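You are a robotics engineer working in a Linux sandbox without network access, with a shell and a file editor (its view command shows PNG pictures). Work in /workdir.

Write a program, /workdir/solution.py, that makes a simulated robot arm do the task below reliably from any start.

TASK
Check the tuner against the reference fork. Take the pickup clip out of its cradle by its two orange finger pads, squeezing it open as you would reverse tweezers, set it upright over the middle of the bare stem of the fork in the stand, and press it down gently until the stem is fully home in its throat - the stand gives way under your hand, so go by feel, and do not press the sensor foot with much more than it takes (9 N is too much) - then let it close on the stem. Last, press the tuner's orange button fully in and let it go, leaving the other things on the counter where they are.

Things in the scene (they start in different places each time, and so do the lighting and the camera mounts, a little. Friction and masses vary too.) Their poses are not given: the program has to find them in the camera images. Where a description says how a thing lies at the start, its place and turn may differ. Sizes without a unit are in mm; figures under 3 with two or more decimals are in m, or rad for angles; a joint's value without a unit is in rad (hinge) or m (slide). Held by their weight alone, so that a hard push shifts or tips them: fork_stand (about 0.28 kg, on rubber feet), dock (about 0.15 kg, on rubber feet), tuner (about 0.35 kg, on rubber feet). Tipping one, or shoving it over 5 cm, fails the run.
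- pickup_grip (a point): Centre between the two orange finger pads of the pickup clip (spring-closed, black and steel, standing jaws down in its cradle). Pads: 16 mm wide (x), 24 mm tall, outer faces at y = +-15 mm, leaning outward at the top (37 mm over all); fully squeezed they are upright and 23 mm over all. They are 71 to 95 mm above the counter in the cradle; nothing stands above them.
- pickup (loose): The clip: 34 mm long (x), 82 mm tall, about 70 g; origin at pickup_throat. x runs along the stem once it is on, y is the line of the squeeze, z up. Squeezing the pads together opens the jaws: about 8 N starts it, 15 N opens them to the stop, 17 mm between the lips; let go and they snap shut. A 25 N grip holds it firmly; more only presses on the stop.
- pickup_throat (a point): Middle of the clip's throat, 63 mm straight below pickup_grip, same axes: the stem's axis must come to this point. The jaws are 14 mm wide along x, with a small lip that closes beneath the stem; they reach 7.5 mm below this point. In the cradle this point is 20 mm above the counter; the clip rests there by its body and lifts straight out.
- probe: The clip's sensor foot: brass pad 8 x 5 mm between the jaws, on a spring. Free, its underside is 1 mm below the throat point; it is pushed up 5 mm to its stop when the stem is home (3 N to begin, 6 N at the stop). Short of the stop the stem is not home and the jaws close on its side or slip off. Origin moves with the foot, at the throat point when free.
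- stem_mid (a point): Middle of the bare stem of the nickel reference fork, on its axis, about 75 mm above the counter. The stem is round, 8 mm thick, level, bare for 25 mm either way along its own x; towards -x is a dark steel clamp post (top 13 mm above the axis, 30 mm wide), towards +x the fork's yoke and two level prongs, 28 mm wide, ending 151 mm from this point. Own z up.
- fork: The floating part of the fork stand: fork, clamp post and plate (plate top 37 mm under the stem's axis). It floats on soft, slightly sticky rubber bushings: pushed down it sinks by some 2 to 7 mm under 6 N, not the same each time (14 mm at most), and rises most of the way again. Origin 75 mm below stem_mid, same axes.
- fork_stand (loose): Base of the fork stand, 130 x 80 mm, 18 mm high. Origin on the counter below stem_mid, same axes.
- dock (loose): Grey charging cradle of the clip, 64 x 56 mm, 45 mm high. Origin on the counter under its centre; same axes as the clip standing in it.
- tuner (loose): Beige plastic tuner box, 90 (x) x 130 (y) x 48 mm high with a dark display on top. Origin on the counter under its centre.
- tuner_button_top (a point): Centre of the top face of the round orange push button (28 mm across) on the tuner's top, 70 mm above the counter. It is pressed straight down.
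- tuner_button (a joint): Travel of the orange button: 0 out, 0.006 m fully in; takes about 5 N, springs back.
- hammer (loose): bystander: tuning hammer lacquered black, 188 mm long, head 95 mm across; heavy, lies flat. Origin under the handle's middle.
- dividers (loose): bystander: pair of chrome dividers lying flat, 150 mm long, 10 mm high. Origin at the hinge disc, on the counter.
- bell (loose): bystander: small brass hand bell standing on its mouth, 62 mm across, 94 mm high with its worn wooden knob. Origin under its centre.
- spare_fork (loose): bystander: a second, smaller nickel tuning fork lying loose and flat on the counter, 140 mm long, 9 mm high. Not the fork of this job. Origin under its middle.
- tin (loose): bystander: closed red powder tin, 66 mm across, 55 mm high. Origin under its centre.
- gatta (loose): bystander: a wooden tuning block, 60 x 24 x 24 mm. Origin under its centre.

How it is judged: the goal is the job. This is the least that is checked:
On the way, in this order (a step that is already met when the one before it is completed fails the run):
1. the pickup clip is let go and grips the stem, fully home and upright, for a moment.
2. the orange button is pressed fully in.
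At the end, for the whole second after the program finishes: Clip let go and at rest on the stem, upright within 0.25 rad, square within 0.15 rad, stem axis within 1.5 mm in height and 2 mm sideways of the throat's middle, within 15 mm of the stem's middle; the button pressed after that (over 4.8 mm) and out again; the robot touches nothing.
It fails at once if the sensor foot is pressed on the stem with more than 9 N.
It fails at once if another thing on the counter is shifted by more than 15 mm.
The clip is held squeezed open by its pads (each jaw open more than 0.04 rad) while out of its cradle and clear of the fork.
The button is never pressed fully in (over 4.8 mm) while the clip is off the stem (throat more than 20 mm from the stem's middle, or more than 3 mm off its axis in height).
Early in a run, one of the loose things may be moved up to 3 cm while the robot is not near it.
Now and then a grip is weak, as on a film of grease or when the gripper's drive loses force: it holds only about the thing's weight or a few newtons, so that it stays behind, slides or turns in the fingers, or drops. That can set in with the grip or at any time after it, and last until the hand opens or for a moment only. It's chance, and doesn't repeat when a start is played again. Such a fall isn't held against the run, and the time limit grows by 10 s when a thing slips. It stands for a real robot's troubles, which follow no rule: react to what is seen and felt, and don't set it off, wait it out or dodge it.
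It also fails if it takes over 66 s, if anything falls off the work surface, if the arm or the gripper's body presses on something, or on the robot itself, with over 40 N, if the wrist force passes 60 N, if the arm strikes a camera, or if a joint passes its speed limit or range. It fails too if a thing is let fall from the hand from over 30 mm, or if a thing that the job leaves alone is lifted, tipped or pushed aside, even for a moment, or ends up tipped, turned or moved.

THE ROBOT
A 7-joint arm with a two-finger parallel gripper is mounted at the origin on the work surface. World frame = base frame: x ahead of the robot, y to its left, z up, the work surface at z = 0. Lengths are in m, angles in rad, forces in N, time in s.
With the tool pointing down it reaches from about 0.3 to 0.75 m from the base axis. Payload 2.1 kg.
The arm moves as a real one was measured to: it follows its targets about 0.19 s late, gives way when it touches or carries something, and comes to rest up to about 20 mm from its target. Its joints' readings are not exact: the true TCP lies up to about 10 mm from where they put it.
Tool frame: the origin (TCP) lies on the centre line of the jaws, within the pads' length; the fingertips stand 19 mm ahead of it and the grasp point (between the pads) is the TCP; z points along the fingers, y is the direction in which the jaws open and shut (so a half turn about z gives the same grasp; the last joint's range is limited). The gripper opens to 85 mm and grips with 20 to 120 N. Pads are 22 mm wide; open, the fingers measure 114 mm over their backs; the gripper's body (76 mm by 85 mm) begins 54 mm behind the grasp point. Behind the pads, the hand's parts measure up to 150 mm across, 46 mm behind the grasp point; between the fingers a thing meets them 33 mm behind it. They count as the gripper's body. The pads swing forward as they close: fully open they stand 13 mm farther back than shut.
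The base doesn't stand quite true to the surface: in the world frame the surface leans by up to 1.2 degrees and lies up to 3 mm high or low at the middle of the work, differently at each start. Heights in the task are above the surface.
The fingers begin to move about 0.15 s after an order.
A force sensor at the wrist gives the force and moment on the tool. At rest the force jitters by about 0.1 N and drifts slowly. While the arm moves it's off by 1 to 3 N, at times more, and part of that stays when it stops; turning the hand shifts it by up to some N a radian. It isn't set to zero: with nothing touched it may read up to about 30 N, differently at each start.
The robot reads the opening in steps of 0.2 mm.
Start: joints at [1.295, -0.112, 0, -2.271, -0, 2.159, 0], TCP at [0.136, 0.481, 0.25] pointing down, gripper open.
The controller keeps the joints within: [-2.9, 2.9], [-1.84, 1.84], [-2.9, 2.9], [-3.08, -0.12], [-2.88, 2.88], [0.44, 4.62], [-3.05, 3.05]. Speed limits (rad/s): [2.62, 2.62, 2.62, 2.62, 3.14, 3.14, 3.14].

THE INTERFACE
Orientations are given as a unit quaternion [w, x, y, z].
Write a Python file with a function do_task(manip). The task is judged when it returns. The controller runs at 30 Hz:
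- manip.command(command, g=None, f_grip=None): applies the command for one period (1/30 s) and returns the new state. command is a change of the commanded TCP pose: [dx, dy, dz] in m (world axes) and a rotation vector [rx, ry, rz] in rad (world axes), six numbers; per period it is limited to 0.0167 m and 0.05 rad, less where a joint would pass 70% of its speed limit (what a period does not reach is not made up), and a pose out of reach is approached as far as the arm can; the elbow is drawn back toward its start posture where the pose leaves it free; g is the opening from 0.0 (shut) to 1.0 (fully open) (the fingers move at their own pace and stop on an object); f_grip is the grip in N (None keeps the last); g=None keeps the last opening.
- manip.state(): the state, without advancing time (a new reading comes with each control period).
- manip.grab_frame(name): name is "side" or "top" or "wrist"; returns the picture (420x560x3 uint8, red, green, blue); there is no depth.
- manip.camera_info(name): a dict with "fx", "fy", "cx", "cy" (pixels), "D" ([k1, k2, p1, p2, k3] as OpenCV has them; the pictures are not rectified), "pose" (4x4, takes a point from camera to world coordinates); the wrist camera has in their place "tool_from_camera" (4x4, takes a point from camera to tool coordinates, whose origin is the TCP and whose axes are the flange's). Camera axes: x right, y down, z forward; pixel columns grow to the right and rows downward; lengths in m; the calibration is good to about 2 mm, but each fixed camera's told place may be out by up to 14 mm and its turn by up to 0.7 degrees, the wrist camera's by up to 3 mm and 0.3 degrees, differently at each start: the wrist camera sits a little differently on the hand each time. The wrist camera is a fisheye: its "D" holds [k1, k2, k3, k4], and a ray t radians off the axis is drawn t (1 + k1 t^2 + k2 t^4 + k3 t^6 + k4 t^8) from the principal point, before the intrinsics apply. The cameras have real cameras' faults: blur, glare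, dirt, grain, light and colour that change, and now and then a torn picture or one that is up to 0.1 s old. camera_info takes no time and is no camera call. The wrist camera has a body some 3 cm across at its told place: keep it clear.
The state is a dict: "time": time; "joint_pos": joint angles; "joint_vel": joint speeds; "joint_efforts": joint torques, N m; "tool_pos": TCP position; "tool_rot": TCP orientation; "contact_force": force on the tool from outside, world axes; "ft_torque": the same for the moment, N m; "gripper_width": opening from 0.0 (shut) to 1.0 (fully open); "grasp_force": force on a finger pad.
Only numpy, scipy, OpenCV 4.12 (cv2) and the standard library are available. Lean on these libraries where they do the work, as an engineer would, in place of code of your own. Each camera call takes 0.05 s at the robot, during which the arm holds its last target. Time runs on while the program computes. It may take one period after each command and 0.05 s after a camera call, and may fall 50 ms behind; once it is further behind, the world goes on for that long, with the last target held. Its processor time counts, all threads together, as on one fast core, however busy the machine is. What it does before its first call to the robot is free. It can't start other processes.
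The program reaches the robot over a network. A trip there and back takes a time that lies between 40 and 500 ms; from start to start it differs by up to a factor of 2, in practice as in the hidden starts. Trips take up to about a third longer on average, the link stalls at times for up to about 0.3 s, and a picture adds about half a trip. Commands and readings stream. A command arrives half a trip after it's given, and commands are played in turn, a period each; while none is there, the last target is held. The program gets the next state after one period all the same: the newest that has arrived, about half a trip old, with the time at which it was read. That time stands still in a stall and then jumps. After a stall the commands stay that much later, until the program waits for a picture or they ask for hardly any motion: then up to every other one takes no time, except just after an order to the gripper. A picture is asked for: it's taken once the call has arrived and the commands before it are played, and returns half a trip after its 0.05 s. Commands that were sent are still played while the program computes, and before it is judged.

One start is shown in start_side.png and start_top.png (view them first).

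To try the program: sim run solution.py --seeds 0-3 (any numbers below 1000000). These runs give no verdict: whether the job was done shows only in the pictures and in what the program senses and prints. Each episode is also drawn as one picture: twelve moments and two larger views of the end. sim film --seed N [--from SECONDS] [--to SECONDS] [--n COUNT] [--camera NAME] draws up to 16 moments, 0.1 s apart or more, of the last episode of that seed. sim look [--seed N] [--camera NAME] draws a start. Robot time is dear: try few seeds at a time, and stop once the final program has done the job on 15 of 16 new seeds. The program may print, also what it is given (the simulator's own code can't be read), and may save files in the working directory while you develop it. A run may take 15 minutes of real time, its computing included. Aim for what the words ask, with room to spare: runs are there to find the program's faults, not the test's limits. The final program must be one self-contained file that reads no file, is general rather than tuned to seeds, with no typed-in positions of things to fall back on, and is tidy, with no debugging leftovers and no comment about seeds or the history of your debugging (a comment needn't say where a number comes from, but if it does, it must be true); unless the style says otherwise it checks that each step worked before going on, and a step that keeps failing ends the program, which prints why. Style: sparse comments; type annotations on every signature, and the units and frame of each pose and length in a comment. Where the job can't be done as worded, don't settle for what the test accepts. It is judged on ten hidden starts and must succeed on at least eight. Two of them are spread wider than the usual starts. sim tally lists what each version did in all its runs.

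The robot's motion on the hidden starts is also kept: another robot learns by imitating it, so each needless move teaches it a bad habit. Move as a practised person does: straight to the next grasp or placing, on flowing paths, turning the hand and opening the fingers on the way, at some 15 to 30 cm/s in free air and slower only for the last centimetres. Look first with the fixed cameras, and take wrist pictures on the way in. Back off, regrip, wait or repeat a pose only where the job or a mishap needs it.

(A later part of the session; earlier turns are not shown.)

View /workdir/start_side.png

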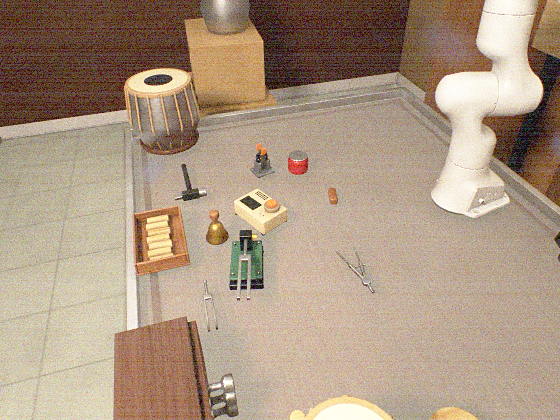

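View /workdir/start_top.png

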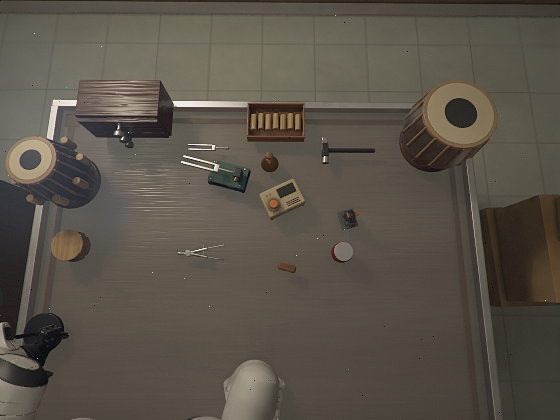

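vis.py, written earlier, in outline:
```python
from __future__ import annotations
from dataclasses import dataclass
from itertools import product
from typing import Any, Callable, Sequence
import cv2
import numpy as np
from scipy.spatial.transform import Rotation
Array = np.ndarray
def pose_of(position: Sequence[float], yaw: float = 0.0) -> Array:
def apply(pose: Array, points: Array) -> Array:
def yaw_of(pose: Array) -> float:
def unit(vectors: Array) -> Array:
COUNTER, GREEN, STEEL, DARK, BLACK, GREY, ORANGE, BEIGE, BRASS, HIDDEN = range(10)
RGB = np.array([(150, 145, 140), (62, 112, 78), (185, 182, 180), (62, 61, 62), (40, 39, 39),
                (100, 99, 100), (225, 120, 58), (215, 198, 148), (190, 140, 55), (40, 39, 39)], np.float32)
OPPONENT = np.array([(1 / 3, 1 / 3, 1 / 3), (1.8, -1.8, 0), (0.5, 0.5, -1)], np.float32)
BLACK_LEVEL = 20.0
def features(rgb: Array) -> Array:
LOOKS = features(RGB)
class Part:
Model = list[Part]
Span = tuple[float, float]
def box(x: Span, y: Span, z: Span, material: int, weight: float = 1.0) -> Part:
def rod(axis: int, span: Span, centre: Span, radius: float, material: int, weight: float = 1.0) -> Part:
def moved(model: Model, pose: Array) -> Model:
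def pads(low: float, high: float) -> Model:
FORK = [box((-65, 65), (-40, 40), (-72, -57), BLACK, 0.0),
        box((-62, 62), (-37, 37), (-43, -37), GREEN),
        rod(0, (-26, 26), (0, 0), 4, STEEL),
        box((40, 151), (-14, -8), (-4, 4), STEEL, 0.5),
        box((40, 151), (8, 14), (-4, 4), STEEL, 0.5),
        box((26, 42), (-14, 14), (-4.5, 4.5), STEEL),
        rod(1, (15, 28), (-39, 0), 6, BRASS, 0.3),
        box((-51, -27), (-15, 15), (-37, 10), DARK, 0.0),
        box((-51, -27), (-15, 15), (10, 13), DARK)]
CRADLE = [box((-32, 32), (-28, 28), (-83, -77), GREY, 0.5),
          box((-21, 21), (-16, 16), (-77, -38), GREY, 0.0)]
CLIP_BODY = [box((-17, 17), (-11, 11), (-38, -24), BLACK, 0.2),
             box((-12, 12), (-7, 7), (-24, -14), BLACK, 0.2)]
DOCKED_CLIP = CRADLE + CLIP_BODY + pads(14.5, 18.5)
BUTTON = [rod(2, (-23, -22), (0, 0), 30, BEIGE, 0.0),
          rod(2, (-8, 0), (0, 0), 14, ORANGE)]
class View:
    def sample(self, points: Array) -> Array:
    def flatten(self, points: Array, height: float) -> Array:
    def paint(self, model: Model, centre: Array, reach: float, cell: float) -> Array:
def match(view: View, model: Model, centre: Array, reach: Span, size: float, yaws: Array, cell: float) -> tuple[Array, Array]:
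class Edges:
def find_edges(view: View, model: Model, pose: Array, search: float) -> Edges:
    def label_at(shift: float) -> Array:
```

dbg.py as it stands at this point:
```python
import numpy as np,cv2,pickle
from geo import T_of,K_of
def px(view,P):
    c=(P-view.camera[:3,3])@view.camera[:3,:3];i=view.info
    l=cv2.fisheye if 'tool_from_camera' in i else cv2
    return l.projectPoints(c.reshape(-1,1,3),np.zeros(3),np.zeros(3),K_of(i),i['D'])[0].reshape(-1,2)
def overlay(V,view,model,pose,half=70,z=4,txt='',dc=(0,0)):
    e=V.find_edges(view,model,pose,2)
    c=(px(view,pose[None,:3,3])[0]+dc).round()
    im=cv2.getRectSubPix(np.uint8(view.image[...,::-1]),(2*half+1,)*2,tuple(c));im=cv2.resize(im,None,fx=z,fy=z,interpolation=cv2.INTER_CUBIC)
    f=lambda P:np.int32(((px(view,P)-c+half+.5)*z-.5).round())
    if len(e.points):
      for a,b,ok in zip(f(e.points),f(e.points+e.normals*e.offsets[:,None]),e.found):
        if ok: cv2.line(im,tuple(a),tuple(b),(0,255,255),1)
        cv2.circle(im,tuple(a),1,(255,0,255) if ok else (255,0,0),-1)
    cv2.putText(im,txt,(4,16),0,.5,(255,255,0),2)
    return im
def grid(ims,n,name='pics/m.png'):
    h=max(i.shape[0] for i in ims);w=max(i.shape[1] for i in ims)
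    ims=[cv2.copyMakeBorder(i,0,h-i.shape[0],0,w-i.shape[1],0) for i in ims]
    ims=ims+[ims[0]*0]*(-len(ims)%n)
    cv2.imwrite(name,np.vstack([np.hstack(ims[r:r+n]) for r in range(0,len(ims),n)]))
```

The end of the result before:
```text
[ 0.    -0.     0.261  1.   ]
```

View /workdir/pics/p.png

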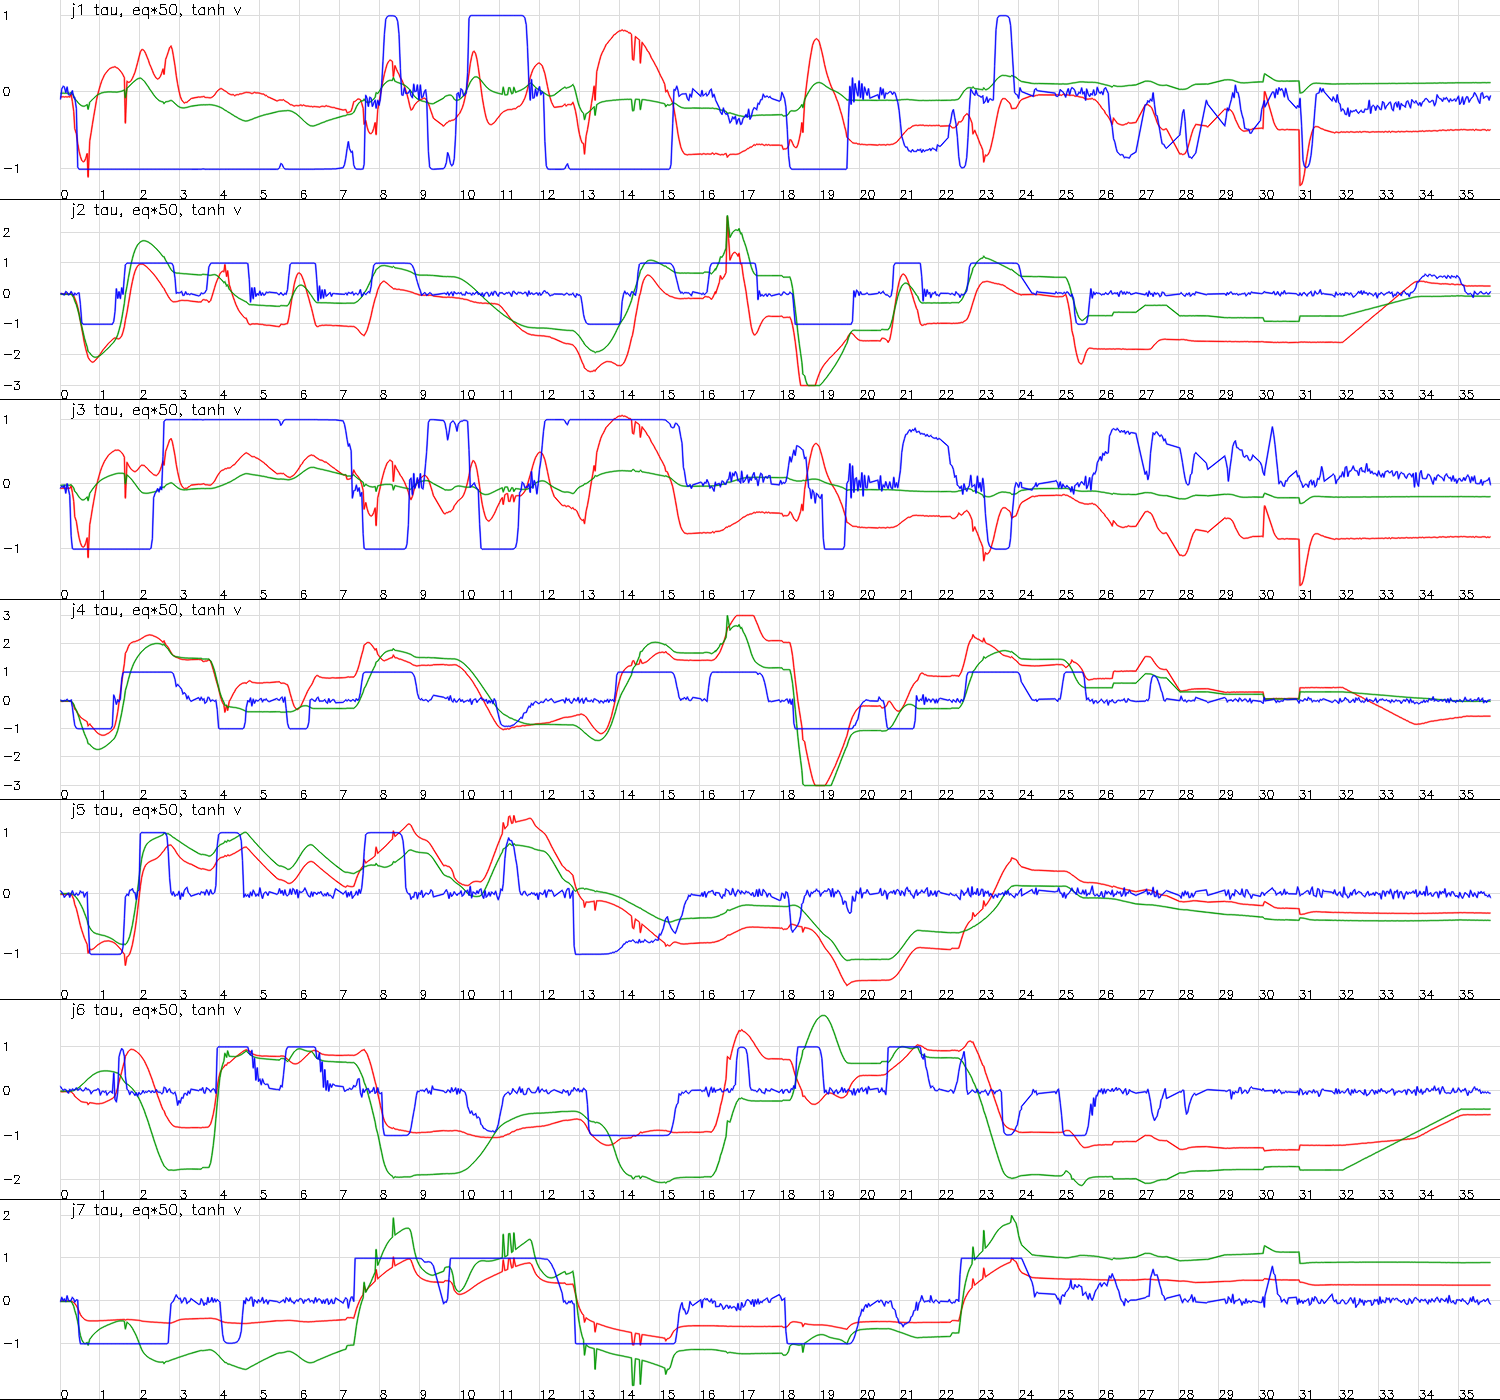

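```bash
cd /workdir; cat > dims.py <<'E'
import vis as V,time
from vis import box,rod
from dbg import *
from scipy.optimize import least_squares
from scipy.spatial.transform import Rotation as Rot
np.set_printoptions(precision=1,suppress=True,linewidth=160)
def hand(T,w,clip=False):
    w*=500;tip=20-13*(w/42.5)**2.5;H=V.HIDDEN
    m=[box((8,150),(-w,w),(-35,-33),H,0)]
    for s in(-1,1): m+=[box((-12,12),(s*(w-1),s*(w+18)),(-20,tip),H,0),box((-14,150),(s*w,s*150),(-22,-20),H,0)]
    if clip: m+=[box((-26,20),(-15,15),(-12,42),H,0),box((-15,10),(-17,17),(40,72),H,0)]
    return V.moved(m,T)
def views(n,clip=()):
    d=pickle.load(open(n,'rb'));i=d['info'].get('wrist',d['info']);fr=[f for f in d['fr'] if f[0] not in('top','side')]
    return [V.View(f[1],i,T_of(f[3])@i['tool_from_camera'],hand(T_of(f[3]),f[3]['gripper_width']*.085,k in clip)) for k,f in enumerate(fr)]
def sd(pts,poly):
    a=poly;b=np.roll(poly,-1,0);t=b-a;l=np.linalg.norm(t,axis=1);k=l>1e-9;n=np.c_[t[k,1],-t[k,0]]/l[k,None]
    return np.max(np.einsum('nkc,kc->nk',pts[:,None]-a[k],n),1)
def bundle(make,p0,groups,spread,psig=3):
    names=list(p0);x0=np.array([p0[k] for k in names],float);x=x0.copy()
    poses=[V.fit(g,make(p0),p,spread)[0] for g,p in groups]
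    for it in range(5):
        M=make(dict(zip(names,x)));obs=[]
        for gi,(g,_) in enumerate(groups):
            for v in g:
                e=V.find_edges(v,M,poses[gi],3 if it<3 else 2);P=(e.points+e.normals*e.offsets[:,None])
                obs.append((gi,v,P[e.found],e.parts[e.found]))
        def ps(y):
            out=[]
            for gi,p in enumerate(poses):
                D=np.eye(4);z=y[len(x)+6*gi:][:6];D[:3,3]=z[:3]*1e-3;D[:3,:3]=Rot.from_rotvec(z[3:]*.01).as_matrix();out.append(p@D)
            return out
        def res(y):
            M=make(dict(zip(names,y)));pp=ps(y);r=[(y[:len(x)]-x0)/psig*.5]+[Rot.from_matrix(groups[k][1][:3,:3].T@p[:3,:3]).as_rotvec()/spread[3:]*.5 for k,p in enumerate(pp)]
            for gi,v,P,o in obs:
                h=poses[gi][2,3];s=v.info['fx']/np.linalg.norm(v.camera[:3,3]-poses[gi][:3,3])
                for k in np.unique(o):
                    c=v.flatten(V.apply(pp[gi],M[k].corners),h);c=c[cv2.convexHull(np.float32(c),returnPoints=False)[:,0]]
                    r.append(sd(v.flatten(P[o==k],h),c)*s)
            return np.concatenate(r)
        y=least_squares(res,np.r_[x,np.zeros(6*len(poses))]+.01,loss='cauchy',f_scale=.6,max_nfev=12,diff_step=None).x
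        poses=ps(y);x=y[:len(x)]
    print({k:round(float(a),1) for k,a in zip(names,x)})
    for p in poses: print(p[:3,3]*1e3,Rot.from_matrix(p[:3,:3]).as_euler('ZYX',degrees=True))
    return make(dict(zip(names,x))),poses
if __name__=='__main__':
  A=views('data/ex1.pkl');B=views('data/ex2.pkl',range(4,10))
  def fork(p): return [box((-65, 65), (-40, 40), (-72, -57), V.BLACK, 0.0),
        box((p['px0'],p['px1']), (-p['pw'],p['pw']), (-37-p['pt'], -37), V.GREEN),
        rod(0, (-28, 28), (0, 0), p['r'], V.STEEL),
        box((40, 151), (-14, -p['pi']), (-4, 4), V.STEEL, 0.5),
        box((40, 151), (p['pi'], 14), (-4, 4), V.STEEL, 0.5),
        box((p['y0'],p['y1']), (-p['yw'], p['yw']), (-4.5, 4.5), V.STEEL),
        rod(1, (15, p['kl']), (p['kx'], p['kz']), p['kr'], V.BRASS, 0.3),
        box((p['q0'], p['q1']), (-15, 15), (-37, 10), V.DARK,0),box((p['q0'], p['q1']), (-p['qw'], p['qw']), (10, 13), V.DARK)]
  p0=dict(px0=-62,px1=62,pw=37,pt=4,r=4,pi=8,y0=27,y1=42,yw=14,kl=28,kx=-39,kz=0,kr=6,q0=-51,q1=-27,qw=15)
  f=V.pose_of((.533,.17,.086),np.radians(59.5));f2=V.pose_of((.536,.153,.086),np.radians(59.5))
  G=[(A[:3],f),([A[3]],f),([A[4]],V.pose_of((.533,.175,.086),np.radians(59.5))),(B[7:9],f2)]
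  M,P=bundle(fork,p0,G,np.array((.02,.02,.015,.015,.015,.2)))
  ims=[overlay(V,v,M,p,75,4) for (g,_),p in zip(G,P) for v in g]
  def clip(p): return [box((-32, 32), (-28, 28), (-83, p['bz']), V.GREY, 0.5),box((-22, 22), (-16, 16), (-77, -38), V.GREY, 0.0),
      box((-17, 17), (-p['by'], p['by']), (-38, p['b1']), V.BLACK, 0.2),box((-p['tx'], p['tx']), (-7, 7), (-24, p['tz']), V.BLACK, 0.2)]+[V.Part(np.array([(x, side * (y - depth), z) for x in (-p['hx'], p['hx']) for depth in (0, p['th'])
                           for y, z in ((p['lo'], -p['hz']), (p['hi'], p['hz']))]) / 1000, V.ORANGE) for side in (-1, 1)]
  c=V.pose_of((.445,-.230,.083),np.radians(30.5))
  G=[(A[7:9],c),([A[9]],V.pose_of((.4425,-.234,.087),np.radians(30.5))),(B[2:4],c),([A[5]],c),([A[6]],c)]
  M,P=bundle(clip,dict(bz=-77,by=11,b1=-24,tx=14,tz=-14,hx=8,th=4,lo=14.5,hi=18.5,hz=12),G,np.array((.02,.02,.015,.015,.015,.2)))
  ims+=[overlay(V,v,M,p,42,7,'',(0,-15)) for (g,_),p in zip(G,P) for v in g][:5]
  grid(ims,3)
E
python3 dims.py
```

View /workdir/pics/m.png

```text
{'px0': -69.6, 'px1': 53.5, 'pw': 37.2, 'pt': 40.2, 'r': 3.2, 'pi': 8.6, 'y0': 20.5, 'y1': 34.6, 'yw': 13.4, 'kl': 26.8, 'kx': -44.7, 'kz': -2.4, 'kr': 6.5, 'q0': -55.5, 'q1': -34.5, 'qw': 14.8}
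[536.2 177.2  88.4] [58.9  0.5 -1.6]
[536.  173.4  84.4] [59.5 -0.3 -1.1]
[530.9 169.7  82.5] [60.2  1.6 -1.6]
[541.2 159.1  86.2] [59.3  1.2 -2. ]
{'bz': -83.0, 'by': 14.4, 'b1': -26.4, 'tx': 16.3, 'tz': -14.7, 'hx': 7.6, 'th': 3.4, 'lo': 14.6, 'hi': 18.7, 'hz': 11.3}
[ 447.1 -230.7   79.7] [28.5  2.4 -3.1]
[ 442.  -234.2   88. ] [31.2 -0.2 -2.2]
[ 446.4 -228.    81.7] [30.3  1.9 -1.7]
[ 446.3 -237.4   89.4] [31.  -0.7 -2.4]
[ 451.8 -232.8   94.8] [31.1  3.  -1.5]
```

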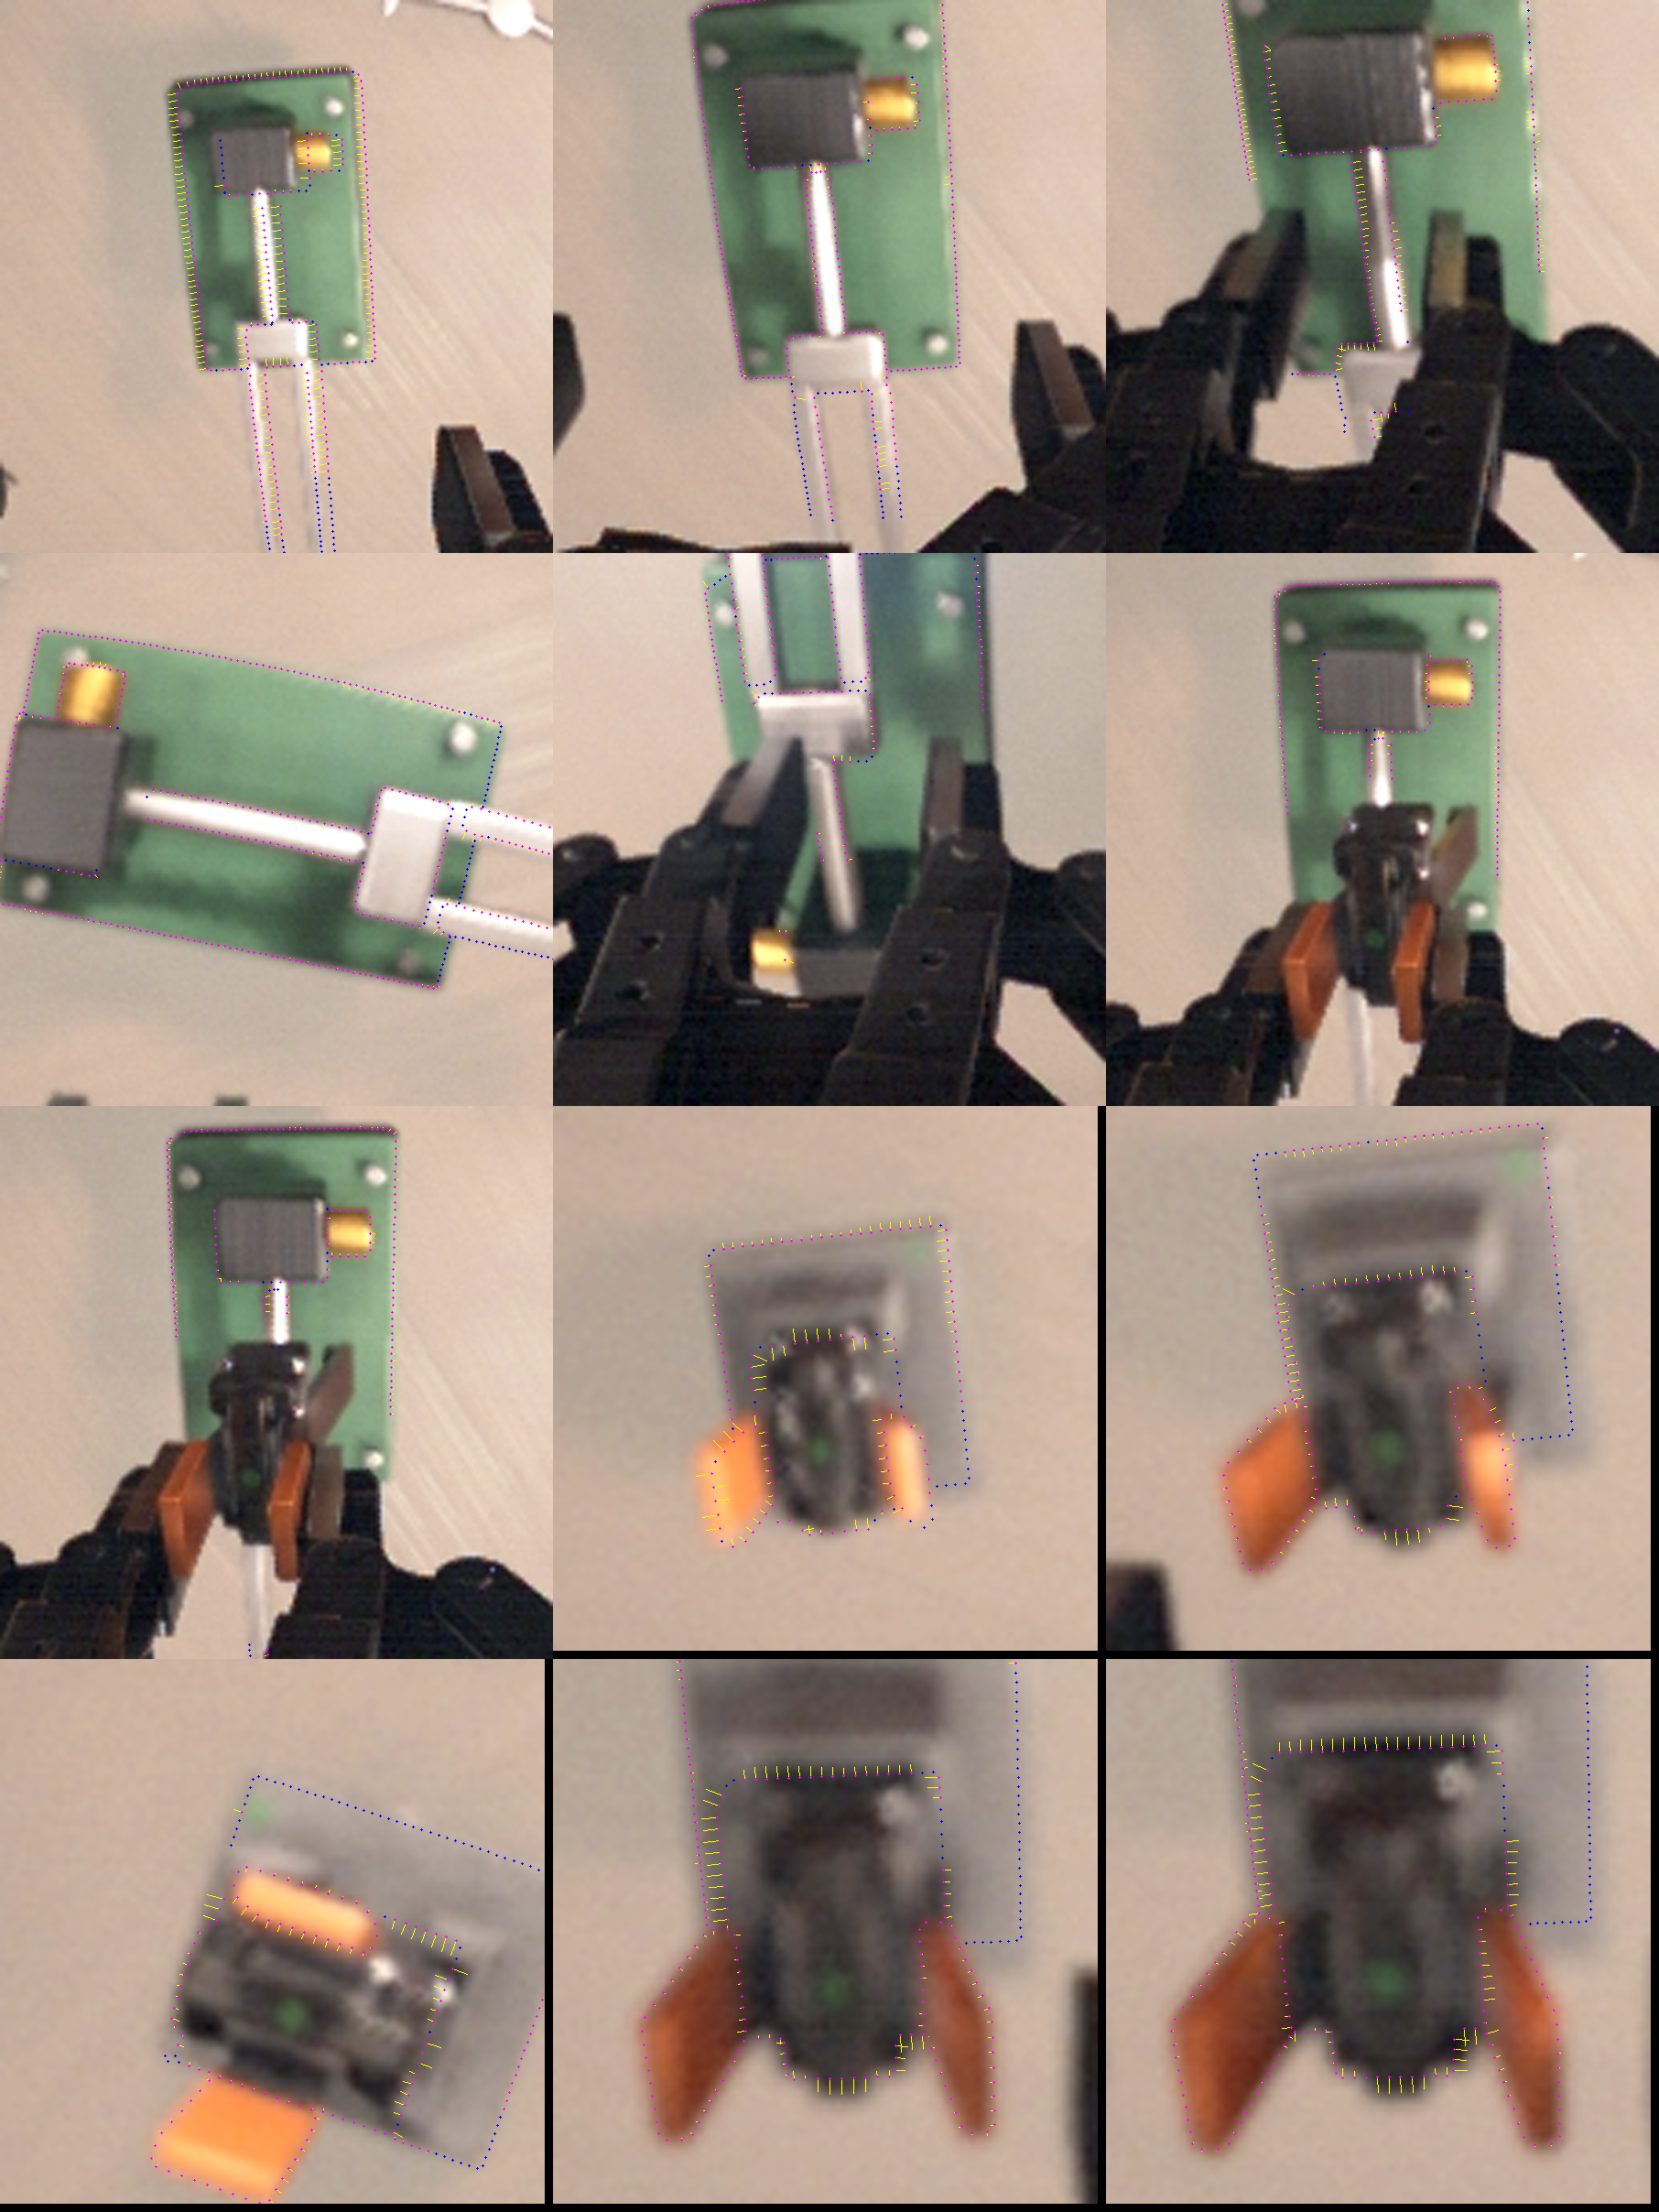

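```bash
cd /workdir; cat > d2.py <<'E'
from dims import *
A=views('data/ex1.pkl');B=views('data/ex2.pkl',range(4,10))
def fork(p): return [box((-65, 65), (-40, 40), (-72, -57), V.BLACK, 0.0),
        box((-p['px'],p['px']), (-p['pw'],p['pw']), (-41, -37), V.GREEN),
        rod(0, (-28, 28), (0, 0), p['r'], V.STEEL),
        box((40, p['e']), (-14, -p['pi']), (-4, 4), V.STEEL, 0.5),
        box((40, p['e']), (p['pi'], 14), (-4, 4), V.STEEL, 0.5),
        box((p['y0'],p['y1']), (-p['yw'], p['yw']), (-4.5, 4.5), V.STEEL),
        rod(1, (15, p['kl']), (p['kx'], p['kz']), p['kr'], V.BRASS, 0.3),
        box((p['q0'], p['q1']), (-15, 15), (-37, 10), V.DARK,0),box((p['q0'], p['q1']), (-15, 15), (10, 13), V.DARK)]
p0=dict(px=62,e=151,pw=37,r=4,pi=8,y0=27,y1=42,yw=14,kl=28,kx=-39,kz=0,kr=6,q0=-51,q1=-27)
f=V.pose_of((.533,.17,.086),np.radians(59.5));f2=V.pose_of((.536,.153,.086),np.radians(59.5))
G=[([a],f) for a in A[:5]]+[([b],f2) for b in B[7:10]]
M,P=bundle(fork,p0,G,np.array((.02,.02,.015,.015,.015,.2)))
def pads(p,lo,hi): return [V.Part(np.array([(x, side * (y - depth), z) for x in (-7.8,7.8) for depth in (0, p['th'])
                           for y, z in ((lo, -11.8), (hi, 11.8))]) / 1000, V.ORANGE) for side in (-1, 1)]
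def clip(p): return [box((-32, 32), (-28, 28), (-83, -77), V.GREY, 0),box((-22, 22), (-16, 16), (-77, -38), V.GREY, 0.0),
      box((-17, 17), (-13,13), (-38, -26), V.BLACK, 0),box((-15,15), (-7, 7), (-24, -14), V.BLACK, 0)]+pads(p,p['lo'],18.5)
c=V.pose_of((.445,-.230,.083),np.radians(30.5));c2=V.pose_of((.445,-.235,.089),np.radians(30.5))
G=[([a],c) for a in A[7:9]+B[2:4]]+[([a],c2) for a in (A[9],A[5],A[6])]+[([B[12]],f2@V.pose_of((-.005,0,.061))),([B[11]],f2@V.pose_of((-.005,0,.061)))]
M,P=bundle(clip,dict(th=4,lo=14),G,np.array((.02,.02,.015,.015,.015,.2)),10)
ims=[overlay(V,v,M,p,30,7) for (g,_),p in zip(G,P) for v in g]
def held(p): return [box((-p['bx'],p['bx']), (-p['by'],p['by']), (p['b0'],p['b1']), V.BLACK, 1),box((-15,15), (-7, 7), (-24, -14), V.BLACK, 0)]+pads(p,11.5,11.5)
G=[]
for b in B[6:9]:
    T=b.camera@np.linalg.inv(b.info['tool_from_camera']);b.hand=[]
    G.append(([b],T@V.pose_of((-.003,0,0))@np.diag([1,-1,-1,1.])))
M,P=bundle(held,dict(bx=17,by=12,b0=-38,b1=-28,th=4),G,np.array((.02,.02,.015,.005,.02,.005)),3)
for (g,p0),p in zip(G,P): print((np.linalg.inv(p0)@p)[:3,3]*1e3)
ims+=[overlay(V,v,M,p,36,6,'',(0,-12)) for (g,_),p in zip(G,P) for v in g]
grid(ims,4)
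E
python3 d2.py
cat > t5.py <<'E'
import vis as V,time
from dbg import *
np.set_printoptions(precision=2,suppress=True,linewidth=200)
ims=[]
for s in range(24):
  d=pickle.load(open(f'data/s{s}.pkl','rb'));W=[V.View(d[c],d[c+'_i'],d[c+'_i']['pose'],[]) for c in('top','side')];o=[]
  t=time.time()
  for M,h,size,ys,cell in((V.FORK,.075,.11,np.arange(0,360,15),.006),(V.DOCKED_CLIP,.083,.075,np.arange(0,180,45),.003),(V.BUTTON,.07,.024,[0],.003)):
    r=[V.match(w,M,np.array([.52,0,h]),(.28,.45),size,np.radians(ys),cell) for w in W];g=r[0][1]
    ks=[np.unravel_index(x[0].argmax(),x[0].shape) for x in r]
    n=int(.02/cell)*2+1;c=sum(cv2.dilate(x[0].max(0),np.ones((n,n))) for x in r);k=np.unravel_index(c.argmax(),c.shape);c2=c.copy();c2[np.linalg.norm(g-g[k],axis=-1)<.07]=0
    o.append('%.2f %.2f d%3.0f y%3d %3d | %.2f/%.2f'%(r[0][0].max(),r[1][0].max(),np.linalg.norm(g[ks[0][1:]]-g[ks[1][1:]])*1e3,ys[ks[0][0]],ys[ks[1][0]],c.max(),c2.max()))
  print(s,'  ||  '.join(o),round(time.time()-t,2))
E
python3 t5.py
```

View /workdir/pics/m.png

```text
{'px': 62.6, 'e': 152.8, 'pw': 37.6, 'r': 3.3, 'pi': 8.7, 'y0': 27.7, 'y1': 41.9, 'yw': 13.5, 'kl': 27.0, 'kx': -37.7, 'kz': 0.9, 'kr': 6.5, 'q0': -49.3, 'q1': -26.5}
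[535.5 168.5  86. ] [59.6  0.6 -1.6]
[533.2 170.8  85. ] [59.4  0.3 -1.4]
[532.5 171.8  84.4] [59.5  0.3 -1.1]
[532.7 167.5  82.4] [59.5  0.4 -1. ]
[530.2 167.9  84.4] [60.3  1.9 -2.2]
[538.5 152.8  84.9] [59.4  0.4 -1.6]
[537.4 152.8  83. ] [59.5  0.6 -1.7]
[536.6 153.3  78.2] [59.8  0.2 -1.2]
{'th': 3.2, 'lo': 14.3}
[ 441.8 -232.2   96.1] [27.5 -0.2 -1.2]
[ 446.4 -230.5   82.1] [29.  -2.3 -4. ]
[ 446.7 -228.    81.3] [30.2  0.2 -1.3]
[ 446.  -227.9   82.2] [30.  -0.2 -1.6]
[ 442.1 -233.9   88.9] [31.6  0.8 -3. ]
[ 445.3 -239.4   87.3] [27.5 -0.1  0.1]
[ 445.1 -237.4   89.2] [24.8  0.1 -0.3]
[540.3 142.7 125.5] [61.6  0.4  0.6]
[543.7 158.6 114.1] [61.3  0.8  0.9]
{'bx': 18.6, 'by': 11.2, 'b0': -39.3, 'b1': -36.0, 'th': 3.8}
[518.  168.6 201.2] [60.2  2.3  1.3]
[531.9 156.4 181. ] [60.   2.2  1.2]
[535.7 151.4 176.5] [60.   2.6  1. ]
[ 3.6 -1.2 -5.2]
[ 3.1 -1.1 -4.4]
[ 3.2 -1.  -4.6]
0 0.77 0.80 d 12 y 60  60 | 1.57/1.06  ||  0.72 0.57 d349 y 45  90 | 1.12/1.07  ||  0.84 0.68 d 19 y  0   0 | 1.52/1.21 2.51
1 0.91 0.81 d 19 y120 120 | 1.72/1.03  ||  0.75 0.81 d 24 y  0   0 | 1.56/1.17  ||  0.84 0.82 d 17 y  0   0 | 1.66/1.46 2.23
2 0.83 0.79 d  6 y 90  90 | 1.62/1.08  ||  0.75 0.84 d  0 y135 135 | 1.60/1.12  ||  0.78 0.89 d  9 y  0   0 | 1.67/1.42 2.22
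3 0.75 0.76 d  8 y 60  60 | 1.51/1.06  ||  0.71 0.80 d 40 y135 135 | 1.51/1.03  ||  0.73 0.85 d 23 y  0   0 | 1.58/1.32 2.28
4 0.87 0.75 d  8 y 75  75 | 1.62/1.03  ||  0.88 0.82 d 17 y  0   0 | 1.70/1.04  ||  0.84 0.80 d318 y  0   0 | 1.53/1.44 2.65
5 0.84 0.64 d 12 y 60  60 | 1.48/1.14  ||  0.67 0.80 d 19 y  0   0 | 1.47/1.02  ||  0.84 0.73 d327 y  0   0 | 1.55/1.22 2.4
6 0.78 0.69 d  6 y 75  75 | 1.46/1.08  ||  0.69 0.65 d 15 y  0   0 | 1.34/1.05  ||  0.82 0.75 d367 y  0   0 | 1.53/1.39 2.33
7 0.64 0.75 d  8 y 75  75 | 1.39/1.01  ||  0.76 0.79 d  8 y  0   0 | 1.55/1.08  ||  0.78 0.83 d 91 y  0   0 | 1.48/1.34 2.48
8 0.91 0.74 d 22 y105 105 | 1.65/1.06  ||  0.63 0.61 d 23 y 45   0 | 1.24/1.16  ||  0.76 0.64 d 19 y  0   0 | 1.40/1.09 2.65
9 0.89 0.82 d 22 y105 105 | 1.71/1.20  ||  0.78 0.68 d 30 y  0   0 | 1.47/0.94  ||  0.77 0.81 d275 y  0   0 | 1.56/1.35 2.48
10 0.84 0.72 d 19 y 60  60 | 1.56/0.96  ||  0.84 0.87 d 18 y  0   0 | 1.71/0.93  ||  0.82 0.81 d 15 y  0   0 | 1.64/1.36 2.33
11 0.80 0.59 d 36 y 60  60 | 1.40/0.92  ||  0.43 0.67 d213 y 90   0 | 0.95/0.91  ||  0.74 0.66 d 34 y  0   0 | 1.40/1.18 2.29
12 0.80 0.64 d 34 y 75  75 | 1.44/0.86  ||  0.68 0.78 d 22 y  0   0 | 1.45/0.97  ||  0.82 0.89 d 28 y  0   0 | 1.72/1.46 2.7
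13 0.82 0.48 d336 y 60 315 | 1.17/0.95  ||  0.70 0.75 d 42 y 90   0 | 1.45/1.02  ||  0.72 0.88 d152 y  0   0 | 1.55/1.41 2.42
14 0.67 0.54 d 19 y105 120 | 1.21/0.91  ||  0.70 0.82 d 22 y 45  45 | 1.52/1.01  ||  0.74 0.87 d312 y  0   0 | 1.41/1.32 2.7
15 0.86 0.73 d  8 y 60  60 | 1.59/1.20  ||  0.82 0.68 d  9 y  0  45 | 1.50/1.08  ||  0.63 0.77 d  9 y  0   0 | 1.40/1.31 2.35
16 0.85 0.46 d543 y 75 105 | 1.15/0.90  ||  0.63 0.75 d 43 y  0  45 | 1.38/1.06  ||  0.77 0.68 d132 y  0   0 | 1.27/1.10 2.63
17 0.84 0.72 d 24 y 75  90 | 1.56/0.99  ||  0.87 0.69 d 26 y  0   0 | 1.57/1.05  ||  0.85 0.85 d 27 y  0   0 | 1.69/1.34 2.54
18 0.86 0.76 d 12 y 60  60 | 1.63/1.23  ||  0.57 0.58 d311 y135   0 | 1.02/0.99  ||  0.79 0.74 d372 y  0   0 | 1.39/1.33 2.32
19 0.90 0.69 d 19 y 60  60 | 1.59/1.11  ||  0.48 0.56 d215 y 90  90 | 1.01/0.96  ||  0.78 0.67 d257 y  0   0 | 1.40/1.21 2.58
20 0.69 0.76 d 18 y 60  60 | 1.45/1.03  ||  0.76 0.73 d 18 y  0 135 | 1.48/1.05  ||  0.79 0.88 d340 y  0   0 | 1.57/1.48 2.51
21 0.68 0.69 d 12 y 90  90 | 1.37/1.04  ||  0.64 0.81 d 15 y 90   0 | 1.46/1.15  ||  0.80 0.81 d280 y  0   0 | 1.49/1.46 2.25
22 0.60 0.78 d  6 y 90 105 | 1.38/0.97  ||  0.71 0.67 d  3 y  0  45 | 1.38/1.03  ||  0.74 0.84 d 63 y  0   0 | 1.46/1.34 2.52
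23 0.87 0.77 d  8 y 60  60 | 1.64/1.22  ||  0.64 0.75 d409 y  0   0 | 1.39/1.19  ||  0.76 0.89 d 66 y  0   0 | 1.58/1.57 2.76
```

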